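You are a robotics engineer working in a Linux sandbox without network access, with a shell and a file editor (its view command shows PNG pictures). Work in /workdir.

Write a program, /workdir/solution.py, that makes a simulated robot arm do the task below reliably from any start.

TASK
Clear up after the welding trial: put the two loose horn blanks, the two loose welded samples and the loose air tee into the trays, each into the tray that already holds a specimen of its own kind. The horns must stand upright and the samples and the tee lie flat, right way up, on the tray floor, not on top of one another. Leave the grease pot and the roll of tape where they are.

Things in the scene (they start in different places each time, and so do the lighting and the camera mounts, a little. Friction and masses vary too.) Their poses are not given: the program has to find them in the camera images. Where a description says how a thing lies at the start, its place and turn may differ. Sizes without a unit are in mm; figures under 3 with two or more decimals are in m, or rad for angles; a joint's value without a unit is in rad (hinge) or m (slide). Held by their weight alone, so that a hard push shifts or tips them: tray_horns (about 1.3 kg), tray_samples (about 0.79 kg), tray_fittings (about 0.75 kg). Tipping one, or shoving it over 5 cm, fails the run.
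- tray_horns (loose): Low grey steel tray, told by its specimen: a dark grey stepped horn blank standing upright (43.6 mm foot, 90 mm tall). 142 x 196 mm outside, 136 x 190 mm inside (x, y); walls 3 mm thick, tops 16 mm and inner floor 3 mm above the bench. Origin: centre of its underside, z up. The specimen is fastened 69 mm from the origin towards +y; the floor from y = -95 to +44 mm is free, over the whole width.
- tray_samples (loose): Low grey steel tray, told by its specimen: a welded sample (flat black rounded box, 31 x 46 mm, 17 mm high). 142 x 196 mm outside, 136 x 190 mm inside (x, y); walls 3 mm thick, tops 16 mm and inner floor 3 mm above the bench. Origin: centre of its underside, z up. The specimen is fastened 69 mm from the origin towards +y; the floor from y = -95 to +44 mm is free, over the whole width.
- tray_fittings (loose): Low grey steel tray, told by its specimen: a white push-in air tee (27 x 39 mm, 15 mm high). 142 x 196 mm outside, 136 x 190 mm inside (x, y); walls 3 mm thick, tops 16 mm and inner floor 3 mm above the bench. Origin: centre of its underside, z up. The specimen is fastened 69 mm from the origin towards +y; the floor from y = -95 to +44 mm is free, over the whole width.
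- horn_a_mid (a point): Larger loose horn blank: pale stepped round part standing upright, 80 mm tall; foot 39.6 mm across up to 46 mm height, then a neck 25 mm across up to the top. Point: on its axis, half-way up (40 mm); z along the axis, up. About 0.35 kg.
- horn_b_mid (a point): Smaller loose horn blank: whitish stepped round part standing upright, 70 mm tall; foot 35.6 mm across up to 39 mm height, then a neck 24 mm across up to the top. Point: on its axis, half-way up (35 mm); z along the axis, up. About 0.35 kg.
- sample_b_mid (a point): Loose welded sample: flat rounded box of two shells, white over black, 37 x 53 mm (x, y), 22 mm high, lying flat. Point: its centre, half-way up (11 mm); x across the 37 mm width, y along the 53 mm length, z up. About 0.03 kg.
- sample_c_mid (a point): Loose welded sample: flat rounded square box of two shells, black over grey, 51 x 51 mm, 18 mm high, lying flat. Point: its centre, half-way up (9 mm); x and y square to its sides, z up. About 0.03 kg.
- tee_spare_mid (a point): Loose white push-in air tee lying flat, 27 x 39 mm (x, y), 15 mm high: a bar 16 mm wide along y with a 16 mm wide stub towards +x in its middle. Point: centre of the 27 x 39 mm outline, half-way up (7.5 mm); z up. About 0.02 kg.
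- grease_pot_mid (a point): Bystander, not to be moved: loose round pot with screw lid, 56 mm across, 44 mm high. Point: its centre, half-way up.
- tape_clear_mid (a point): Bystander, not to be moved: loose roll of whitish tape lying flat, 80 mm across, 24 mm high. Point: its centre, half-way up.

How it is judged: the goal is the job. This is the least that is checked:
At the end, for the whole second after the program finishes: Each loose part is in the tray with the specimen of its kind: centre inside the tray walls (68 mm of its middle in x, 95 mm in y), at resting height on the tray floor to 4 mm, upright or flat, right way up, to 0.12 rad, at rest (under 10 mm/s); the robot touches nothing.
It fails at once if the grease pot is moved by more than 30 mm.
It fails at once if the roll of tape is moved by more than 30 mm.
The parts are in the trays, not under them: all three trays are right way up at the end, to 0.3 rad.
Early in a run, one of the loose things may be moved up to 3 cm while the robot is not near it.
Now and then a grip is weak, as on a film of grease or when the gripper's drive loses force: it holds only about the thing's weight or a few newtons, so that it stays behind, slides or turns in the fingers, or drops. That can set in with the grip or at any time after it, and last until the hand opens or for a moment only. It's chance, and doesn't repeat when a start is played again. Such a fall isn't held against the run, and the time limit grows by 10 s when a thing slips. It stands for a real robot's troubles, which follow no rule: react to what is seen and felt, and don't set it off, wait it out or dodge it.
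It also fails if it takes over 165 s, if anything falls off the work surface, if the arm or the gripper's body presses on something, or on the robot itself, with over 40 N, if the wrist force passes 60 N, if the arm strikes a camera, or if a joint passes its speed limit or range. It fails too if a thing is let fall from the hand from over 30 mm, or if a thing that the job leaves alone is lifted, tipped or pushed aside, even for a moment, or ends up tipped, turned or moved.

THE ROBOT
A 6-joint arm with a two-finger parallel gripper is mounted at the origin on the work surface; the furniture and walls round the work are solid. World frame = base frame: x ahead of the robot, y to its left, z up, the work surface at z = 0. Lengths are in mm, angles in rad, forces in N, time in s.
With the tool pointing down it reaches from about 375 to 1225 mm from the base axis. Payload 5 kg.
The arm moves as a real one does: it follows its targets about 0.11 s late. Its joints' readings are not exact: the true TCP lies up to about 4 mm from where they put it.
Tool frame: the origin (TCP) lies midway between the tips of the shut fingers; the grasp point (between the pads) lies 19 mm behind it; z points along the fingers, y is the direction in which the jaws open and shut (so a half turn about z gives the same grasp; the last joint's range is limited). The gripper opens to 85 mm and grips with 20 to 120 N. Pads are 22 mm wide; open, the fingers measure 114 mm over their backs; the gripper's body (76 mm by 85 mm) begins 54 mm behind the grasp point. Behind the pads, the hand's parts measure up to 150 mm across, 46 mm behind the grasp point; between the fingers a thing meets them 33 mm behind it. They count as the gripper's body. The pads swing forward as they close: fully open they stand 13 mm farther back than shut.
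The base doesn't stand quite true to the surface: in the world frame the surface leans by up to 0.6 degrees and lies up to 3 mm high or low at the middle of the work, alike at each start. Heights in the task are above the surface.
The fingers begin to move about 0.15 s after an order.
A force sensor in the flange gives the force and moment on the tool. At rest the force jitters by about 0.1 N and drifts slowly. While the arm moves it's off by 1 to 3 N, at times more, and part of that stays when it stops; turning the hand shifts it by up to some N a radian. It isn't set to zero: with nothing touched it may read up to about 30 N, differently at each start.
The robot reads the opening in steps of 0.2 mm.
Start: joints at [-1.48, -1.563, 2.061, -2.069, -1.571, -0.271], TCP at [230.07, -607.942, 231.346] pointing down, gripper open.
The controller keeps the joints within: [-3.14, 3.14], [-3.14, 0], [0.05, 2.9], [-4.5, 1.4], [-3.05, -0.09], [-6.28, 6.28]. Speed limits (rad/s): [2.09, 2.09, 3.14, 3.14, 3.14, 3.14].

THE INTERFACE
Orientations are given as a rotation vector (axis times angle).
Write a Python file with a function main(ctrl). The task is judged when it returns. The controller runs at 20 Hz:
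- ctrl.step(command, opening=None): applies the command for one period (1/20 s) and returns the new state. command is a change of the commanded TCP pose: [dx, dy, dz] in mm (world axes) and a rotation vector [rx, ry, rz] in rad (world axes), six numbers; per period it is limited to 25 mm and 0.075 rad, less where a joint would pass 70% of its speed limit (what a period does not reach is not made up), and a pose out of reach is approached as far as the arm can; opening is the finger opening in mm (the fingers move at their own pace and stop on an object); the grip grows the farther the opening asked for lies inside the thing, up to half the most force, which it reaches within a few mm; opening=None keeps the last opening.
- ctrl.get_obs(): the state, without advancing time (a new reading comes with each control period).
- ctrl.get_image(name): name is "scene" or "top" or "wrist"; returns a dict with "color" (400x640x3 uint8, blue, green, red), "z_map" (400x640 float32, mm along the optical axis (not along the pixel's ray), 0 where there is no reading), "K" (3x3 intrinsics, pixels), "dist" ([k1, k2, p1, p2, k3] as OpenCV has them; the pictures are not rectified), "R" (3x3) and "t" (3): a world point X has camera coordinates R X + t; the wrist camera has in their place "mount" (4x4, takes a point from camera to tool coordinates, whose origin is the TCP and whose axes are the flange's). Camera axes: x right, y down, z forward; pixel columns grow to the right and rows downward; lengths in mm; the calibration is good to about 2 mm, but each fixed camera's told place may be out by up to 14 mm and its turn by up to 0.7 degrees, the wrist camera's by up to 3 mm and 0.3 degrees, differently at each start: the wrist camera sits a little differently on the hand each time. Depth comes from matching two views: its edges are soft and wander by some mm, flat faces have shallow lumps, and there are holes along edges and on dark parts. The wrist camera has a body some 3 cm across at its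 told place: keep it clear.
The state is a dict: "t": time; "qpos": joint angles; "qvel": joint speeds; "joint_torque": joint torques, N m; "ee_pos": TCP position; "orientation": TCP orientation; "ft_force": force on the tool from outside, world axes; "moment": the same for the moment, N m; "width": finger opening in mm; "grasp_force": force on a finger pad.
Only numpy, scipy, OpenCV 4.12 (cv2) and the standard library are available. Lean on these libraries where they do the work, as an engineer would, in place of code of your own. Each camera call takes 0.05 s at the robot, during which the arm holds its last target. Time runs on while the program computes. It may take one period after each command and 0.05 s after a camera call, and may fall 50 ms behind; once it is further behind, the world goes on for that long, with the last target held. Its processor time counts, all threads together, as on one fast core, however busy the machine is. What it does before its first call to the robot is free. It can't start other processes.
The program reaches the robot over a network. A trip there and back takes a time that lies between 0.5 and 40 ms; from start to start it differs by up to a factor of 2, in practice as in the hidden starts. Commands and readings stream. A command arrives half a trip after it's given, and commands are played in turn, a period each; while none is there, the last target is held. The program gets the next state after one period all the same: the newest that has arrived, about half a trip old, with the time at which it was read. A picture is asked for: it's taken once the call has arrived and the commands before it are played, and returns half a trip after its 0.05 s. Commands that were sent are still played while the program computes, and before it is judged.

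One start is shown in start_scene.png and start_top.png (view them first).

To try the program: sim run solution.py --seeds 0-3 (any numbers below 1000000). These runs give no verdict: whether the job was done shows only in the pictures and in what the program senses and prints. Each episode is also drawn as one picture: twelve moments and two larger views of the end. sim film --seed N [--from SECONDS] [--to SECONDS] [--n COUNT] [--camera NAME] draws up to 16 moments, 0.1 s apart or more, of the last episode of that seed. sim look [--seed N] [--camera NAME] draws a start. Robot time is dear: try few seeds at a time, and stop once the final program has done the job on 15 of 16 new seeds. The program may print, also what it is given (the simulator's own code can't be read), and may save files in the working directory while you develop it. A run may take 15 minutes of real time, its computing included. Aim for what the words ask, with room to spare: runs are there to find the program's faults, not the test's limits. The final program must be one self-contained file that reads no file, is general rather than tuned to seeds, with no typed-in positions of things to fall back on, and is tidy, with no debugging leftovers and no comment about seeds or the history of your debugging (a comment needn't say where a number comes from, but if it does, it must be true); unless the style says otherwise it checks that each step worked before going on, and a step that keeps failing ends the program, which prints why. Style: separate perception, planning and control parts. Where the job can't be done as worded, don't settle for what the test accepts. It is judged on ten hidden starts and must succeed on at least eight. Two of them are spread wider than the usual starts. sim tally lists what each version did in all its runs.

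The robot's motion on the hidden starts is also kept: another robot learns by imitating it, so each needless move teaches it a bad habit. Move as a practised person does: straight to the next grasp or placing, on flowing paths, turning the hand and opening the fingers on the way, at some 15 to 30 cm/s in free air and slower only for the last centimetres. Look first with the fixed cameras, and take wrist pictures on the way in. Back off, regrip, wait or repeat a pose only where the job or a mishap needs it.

View /workdir/start_scene.png

View /workdir/start_top.png

```bash
cd /workdir; ls -la; sim --help; sim run --help; sim look --help; nproc; python3 -V
```

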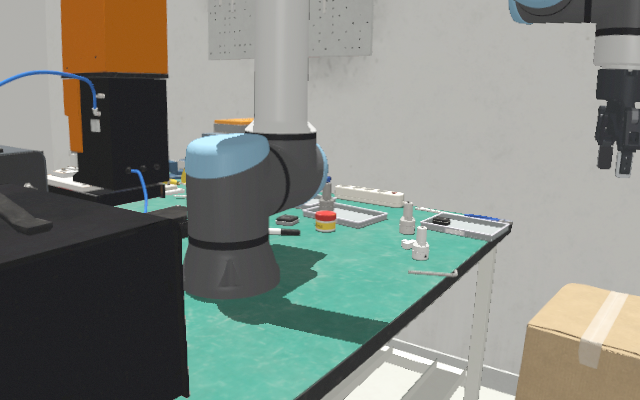

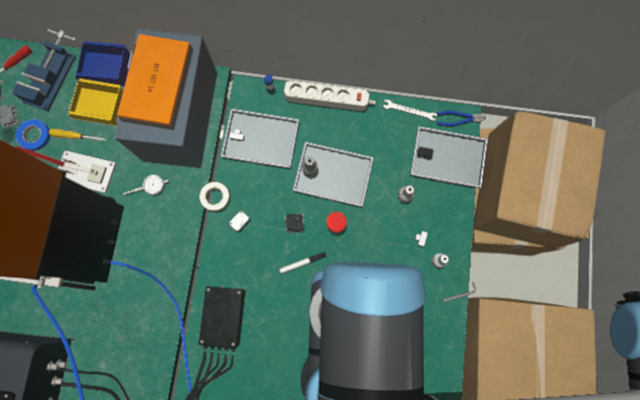

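```text
total 636
drwxr-xr-x  3 agent agent   4096 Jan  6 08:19 .
drwxr-xr-x 23 root  root    4096 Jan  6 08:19 ..
drwxr-xr-x  2 agent agent   4096 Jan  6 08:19 pics
-rw-r--r--  1 agent agent 299223 Jan  1  1970 start_scene.png
-rw-r--r--  1 agent agent 333861 Jan  1  1970 start_top.png
usage: sim [-h] {run,look,film,tally} ...

positional arguments:
  {run,look,film,tally}

options:
  -h, --help            show this help message and exit
usage: sim run [-h] [--seeds SEEDS] [--film] program

positional arguments:
  program

options:
  -h, --help     show this help message and exit
  --seeds SEEDS
  --film
usage: sim look [-h] [--seed SEED] [--camera CAMERA]

options:
  -h, --help       show this help message and exit
  --seed SEED
  --camera CAMERA
4
Python 3.13.15
```

```bash
cd /workdir; for s in 1 2 3 4 5 6; do sim look --seed $s --camera top; done; sim look --seed 1 --camera wrist; sim film --help; ls pics; python3 -c "import cv2,scipy,numpy;print(cv2.__version__,scipy.__version__,numpy.__version__)"; python3 -c "import matplotlib"
```

```bash
cd /workdir; mkdir -p d; cat > cap.py <<'E'
import numpy as np, pickle, time, os
def main(ctrl):
    o=ctrl.get_obs()
    d={'obs':o}
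    for n in ('top','scene','wrist'):
        d[n]=ctrl.get_image(n)
    d['top2']=ctrl.get_image('top')
    print(o, ctrl.get_obs()['t'])
    for n in ('top','scene','wrist'):
        print(n,{k:v for k,v in d[n].items() if k not in('color','z_map')})
    i=0
    while os.path.exists(f'd/s{i}.pkl'): i+=1
    pickle.dump(d,open(f'd/s{i}.pkl','wb'))
E
sim run cap.py --seeds 0; ls d pics
```

```text
picture: /workdir/pics/look_1.png
picture: /workdir/pics/look_2.png
picture: /workdir/pics/look_3.png
picture: /workdir/pics/look_4.png
picture: /workdir/pics/look_5.png
picture: /workdir/pics/look_6.png
picture: /workdir/pics/look_7.png
usage: sim film [-h] [--seed SEED] [--from START] [--to STOP] [--n N]
                [--camera CAMERA]

options:
  -h, --help       show this help message and exit
  --seed SEED
  --from START
  --to STOP
  --n N
  --camera CAMERA
look_1.png
look_2.png
look_3.png
look_4.png
look_5.png
look_6.png
look_7.png
4.12.0 1.16.1 2.3.5
Traceback (most recent call last):
  File "<string>", line 1, in <module>
    import matplotlib
ModuleNotFoundError: No module named 'matplotlib'
```

```text
seed 0: ran (1.52 s)
  peaks (forces smoothed over 0.04 s; joint_speed as a share of its limit): {'wrist_N': 0.03, 'joint_speed': 0.0}
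  printed:
    {'t': 0.0, 'qpos': array([-1.48000206, -1.56330095,  2.06120366, -2.06879921, -1.57079944,
           -0.27100514]), 'qvel': array([ 0.00206717, -0.00098712, -0.00396119, -0.00148596, -0.00286116,
           -0.00012627]), 'joint_torque': array([ 2.23365263e-02, -4.26960783e+01, -4.11993537e+01, -4.11535492e+00,
           -1.19552904e-02,  9.26770445e-03]), 'ee_pos': array([ 230.06842078, -607.94022426,  231.34437065]), 'orientation': array([ 2.58479745e+00, -1.78547772e+00,  9.70355349e-05]), 'ft_force': array([  6.55478923,  12.33183172, -20.63881891]), 'moment': array([ 0.40132516, -0.02407102,  0.11368304]), 'grasp_force': 0.0, 'width': 85.47} 0.225
    top {'K': array([[492.30949551,   0.        , 317.17200668],
           [  0.        , 492.30949551, 197.98442451],
           [  0.        ,   0.        ,   1.        ]]), 'dist': array([0.01693037, 0.        , 0.        , 0.        , 0.        ]), 'R': array([[-0.01027156, -0.99991903,  0.00751247],
           [-0.97822661,  0.00849077, -0.20736586],
           [ 0.20728528, -0.00947887, -0.97823462]]), 't': array([ 118.95502168,  481.36182577, 1274.78826736])}
    scene {'K': array([[501.66764592,   0.        , 322.04390427],
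           [  0.        , 501.66764592, 196.6931862 ],
           [  0.        ,   0.        ,   1.        ]]), 'dist': array([-0.11933484,  0.        ,  0.        ,  0.        ,  0.        ]), 'R': array([[ 0.54699893, -0.83666504, -0.02799615],
           [-0.18353575, -0.08722947, -0.97913515],
           [ 0.81676606,  0.54072417, -0.20127237]]), 't': array([-183.40852585,  149.31551191,  938.14412822])}
    wrist {'K': array([[402.9133228 ,   0.        , 318.81972017],
           [  0.        , 402.9133228 , 196.20219869],
           [  0.        ,   0.        ,   1.        ]]), 'dist': array([-0.10389569,  0.        ,  0.        ,  0.        ,  0.        ]), 'mount': array([[ 9.75266013e-05, -9.44478404e-01, -3.28573484e-01,
             8.38500421e+01],
           [ 9.99999882e-01,  2.48659236e-04, -4.17948177e-04,
            -1.81268176e+01],
           [ 4.76445859e-04, -3.28573404e-01,  9.44478317e-01,
            -1.43775594e+02],
           [ 0.00000000e+00,  0.00000000e+00,  0.00000000e+00,
             1.00000000e+00]])}
1 run
d:
s0.pkl

pics:
look_1.png
look_2.png
look_3.png
look_4.png
look_5.png
look_6.png
look_7.png
```

```bash
cd /workdir; python3 -c "
import cv2,numpy as np
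im=[cv2.imread(f'pics/look_{i}.png') for i in range(1,8)]
print([i.shape for i in im])
cv2.imwrite('m.png',np.vstack([np.hstack(im[i:i+2]) for i in (0,2,4)]))
"; sim run cap.py --seeds 1-11 | grep -E "seed|run"
```

View /workdir/m.png

View /workdir/pics/look_7.png

```text
[(400, 640, 3), (400, 640, 3), (400, 640, 3), (400, 640, 3), (400, 640, 3), (400, 640, 3), (400, 640, 3)]
seed 1: ran (1.52 s)
seed 2: ran (1.54 s)
seed 3: ran (1.52 s)
seed 4: ran (1.52 s)
seed 5: ran (1.52 s)
seed 6: ran (1.53 s)
seed 7: ran (1.53 s)
seed 8: ran (1.53 s)
seed 9: ran (1.52 s)
seed 10: ran (1.54 s)
seed 11: ran (1.53 s)
11 run
```

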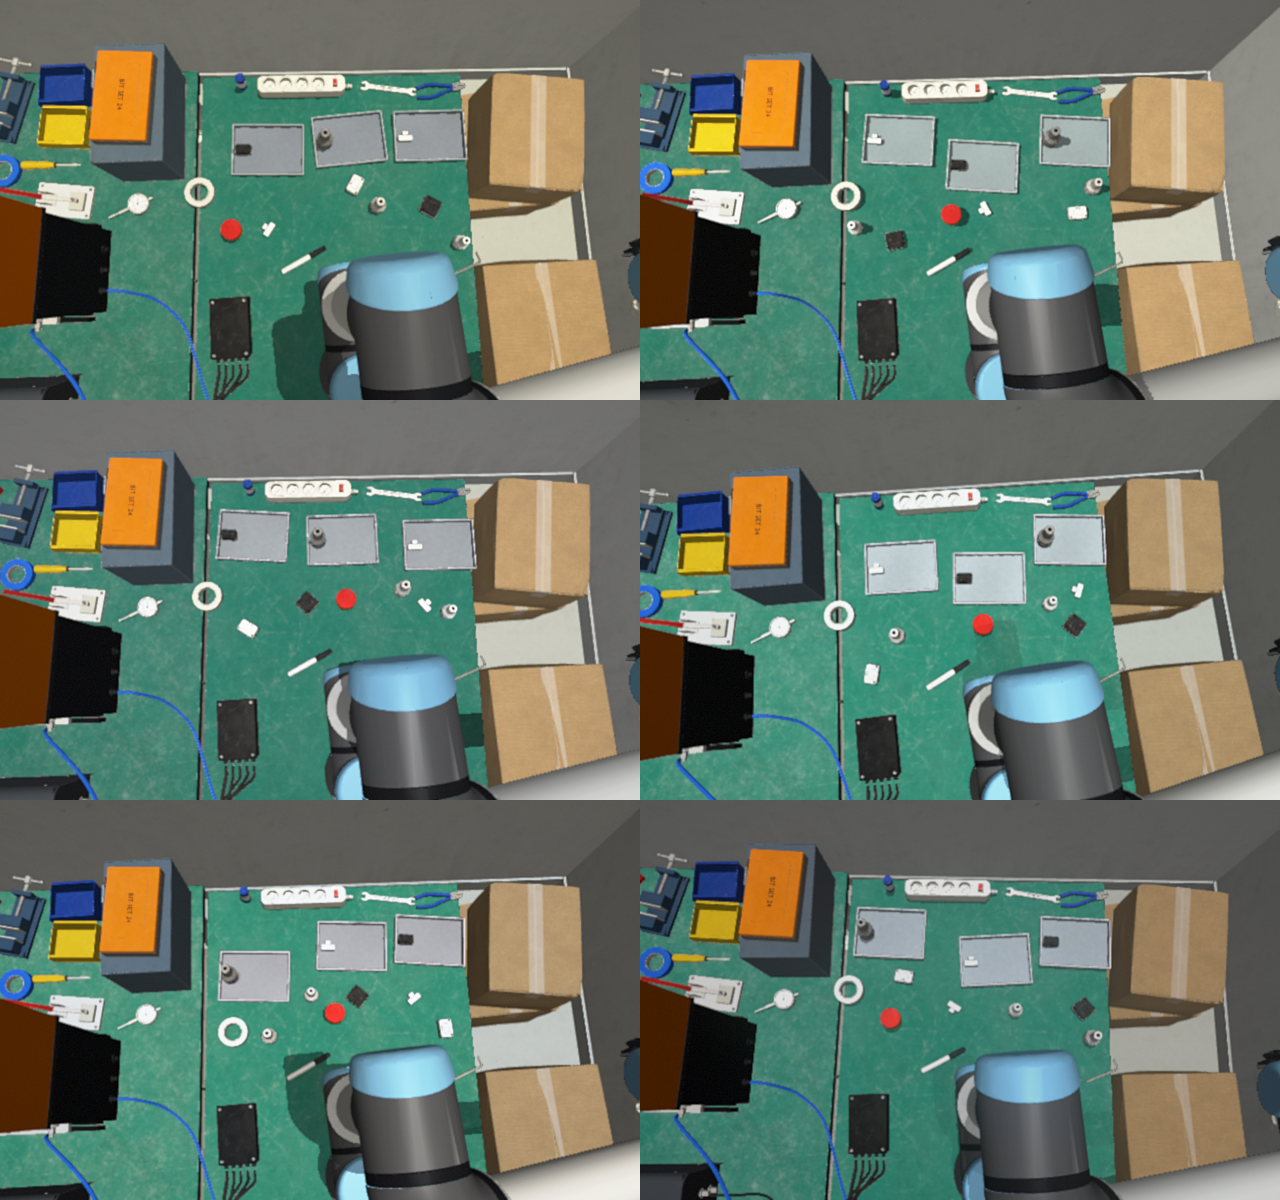

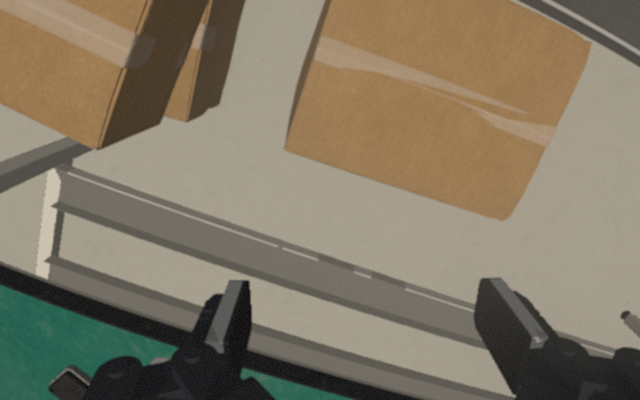

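```bash
cd /workdir; cat > v.py <<'E'
import pickle,cv2,numpy as np,sys
def cloud(im,R,t):
    v,u=np.mgrid[:400,:640]
    n=cv2.undistortPoints(np.stack([u,v],-1).reshape(-1,1,2).astype(np.float32),im['K'],im['dist']).reshape(400,640,2)
    z=im['z_map']; P=np.dstack([n*z[...,None],z])
    return (P-t)@R, z>0
rows=[]
for s in map(int,sys.argv[1:]):
    d=pickle.load(open(f'd/s{s}.pkl','rb')); im=d['top']
    P,ok=cloud(im,im['R'],im['t'])
    print(-im['R'].T@im['t'])
    X,Y=np.meshgrid(np.arange(1000,300,-1.),np.arange(500,-400,-1.),indexing='ij')
    G=np.dstack([X,Y,0*X]).reshape(-1,3)
    uv=cv2.projectPoints(G,cv2.Rodrigues(im['R'])[0],im['t'],im['K'],im['dist'])[0].reshape(X.shape+(2,)).astype(np.float32)
    c=cv2.remap(im['color'],uv,None,cv2.INTER_CUBIC)
    h=cv2.remap(np.where(ok,P[...,2],-999).astype(np.float32),uv,None,cv2.INTER_NEAREST)
    m=np.median(h[250:500,250:650]);print(m)
    hc=cv2.applyColorMap(np.clip((h-m+10)*255/60,0,255).astype(np.uint8),cv2.COLORMAP_TURBO);hc[h==-999]=0
    for x in range(400,1000,100): cv2.putText(c,str(x),(0,1000-x),0,.5,(0,255,255))
    for y in range(-300,500,100): cv2.putText(c,'|'+str(y),(500-y,690),0,.5,(0,255,255))
    rows.append(np.hstack([c,hc]))
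cv2.imwrite('m.png',np.vstack(rows))
E
python3 v.py 0 2
```

View /workdir/m.png

```text
[ 207.85795568  126.94180383 1345.96637395]
12.295268
[ 190.84142542  108.11535888 1372.95900404]
15.123295
```

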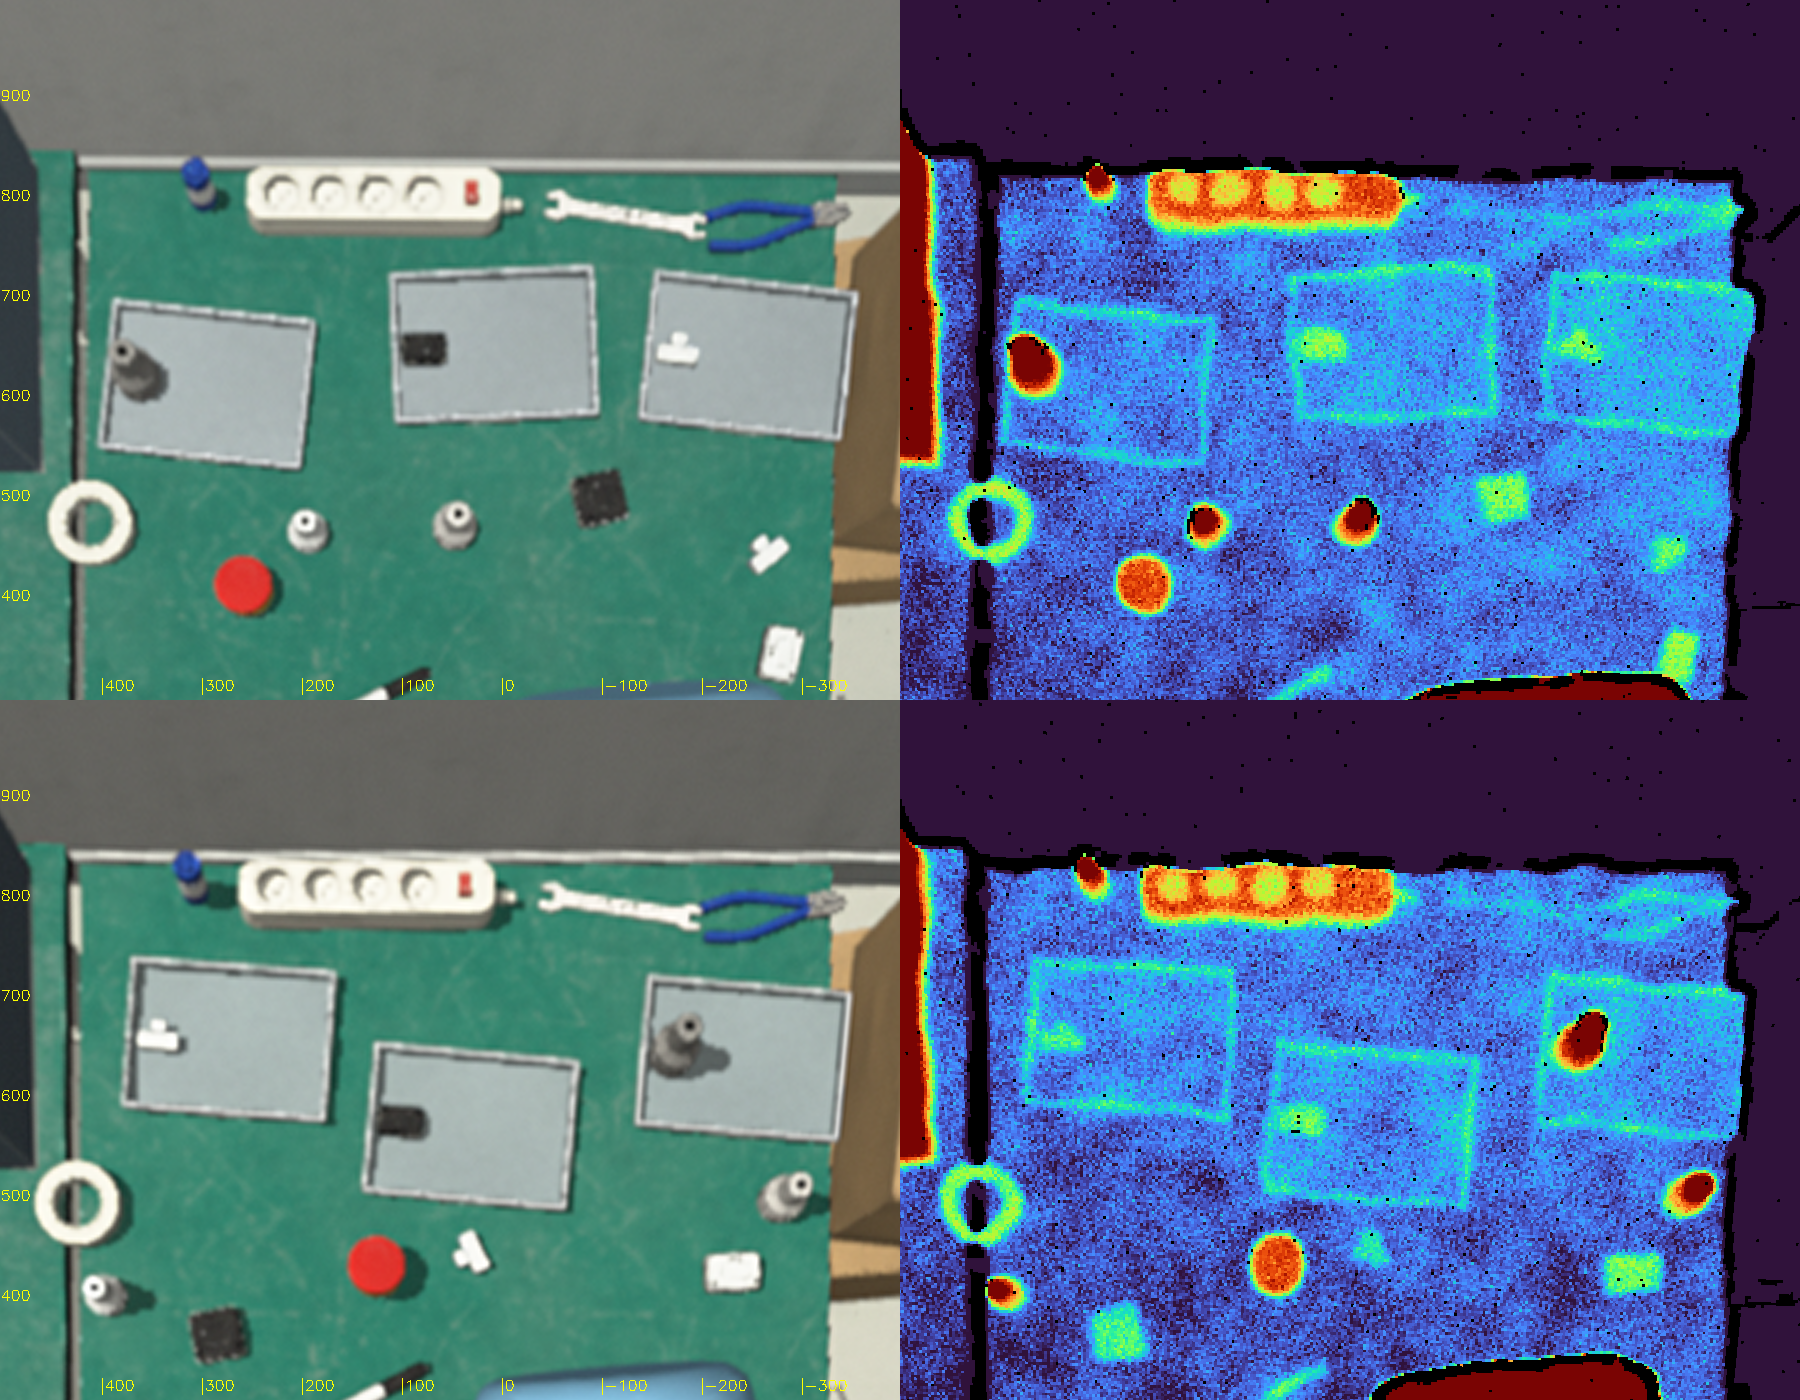

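```bash
cd /workdir; cat > v2.py <<'E'
import pickle,cv2,numpy as np,sys
rows=[]
for s in range(12):
    d=pickle.load(open(f'd/s{s}.pkl','rb')); im=d['top']
    X,Y=np.meshgrid(np.arange(880,120,-1.6),np.arange(560,-420,-1.6),indexing='ij')
    G=np.dstack([X,Y,0*X+15]).reshape(-1,3)
    uv=cv2.projectPoints(G,cv2.Rodrigues(im['R'])[0],im['t'],im['K'],im['dist'])[0].reshape(X.shape+(2,)).astype(np.float32)
    c=cv2.remap(im['color'],uv,None,cv2.INTER_CUBIC)
    for x in range(200,900,100): cv2.putText(c,str(x),(0,int((880-x)/1.6)),0,.4,(0,255,255))
    for y in range(-300,500,100): cv2.putText(c,'|'+str(y),(int((560-y)/1.6),465),0,.4,(0,255,255))
    rows.append(c)
cv2.imwrite('m.png',np.vstack([np.hstack(rows[i:i+3]) for i in range(0,12,3)]))
E
python3 v2.py
```

View /workdir/m.png

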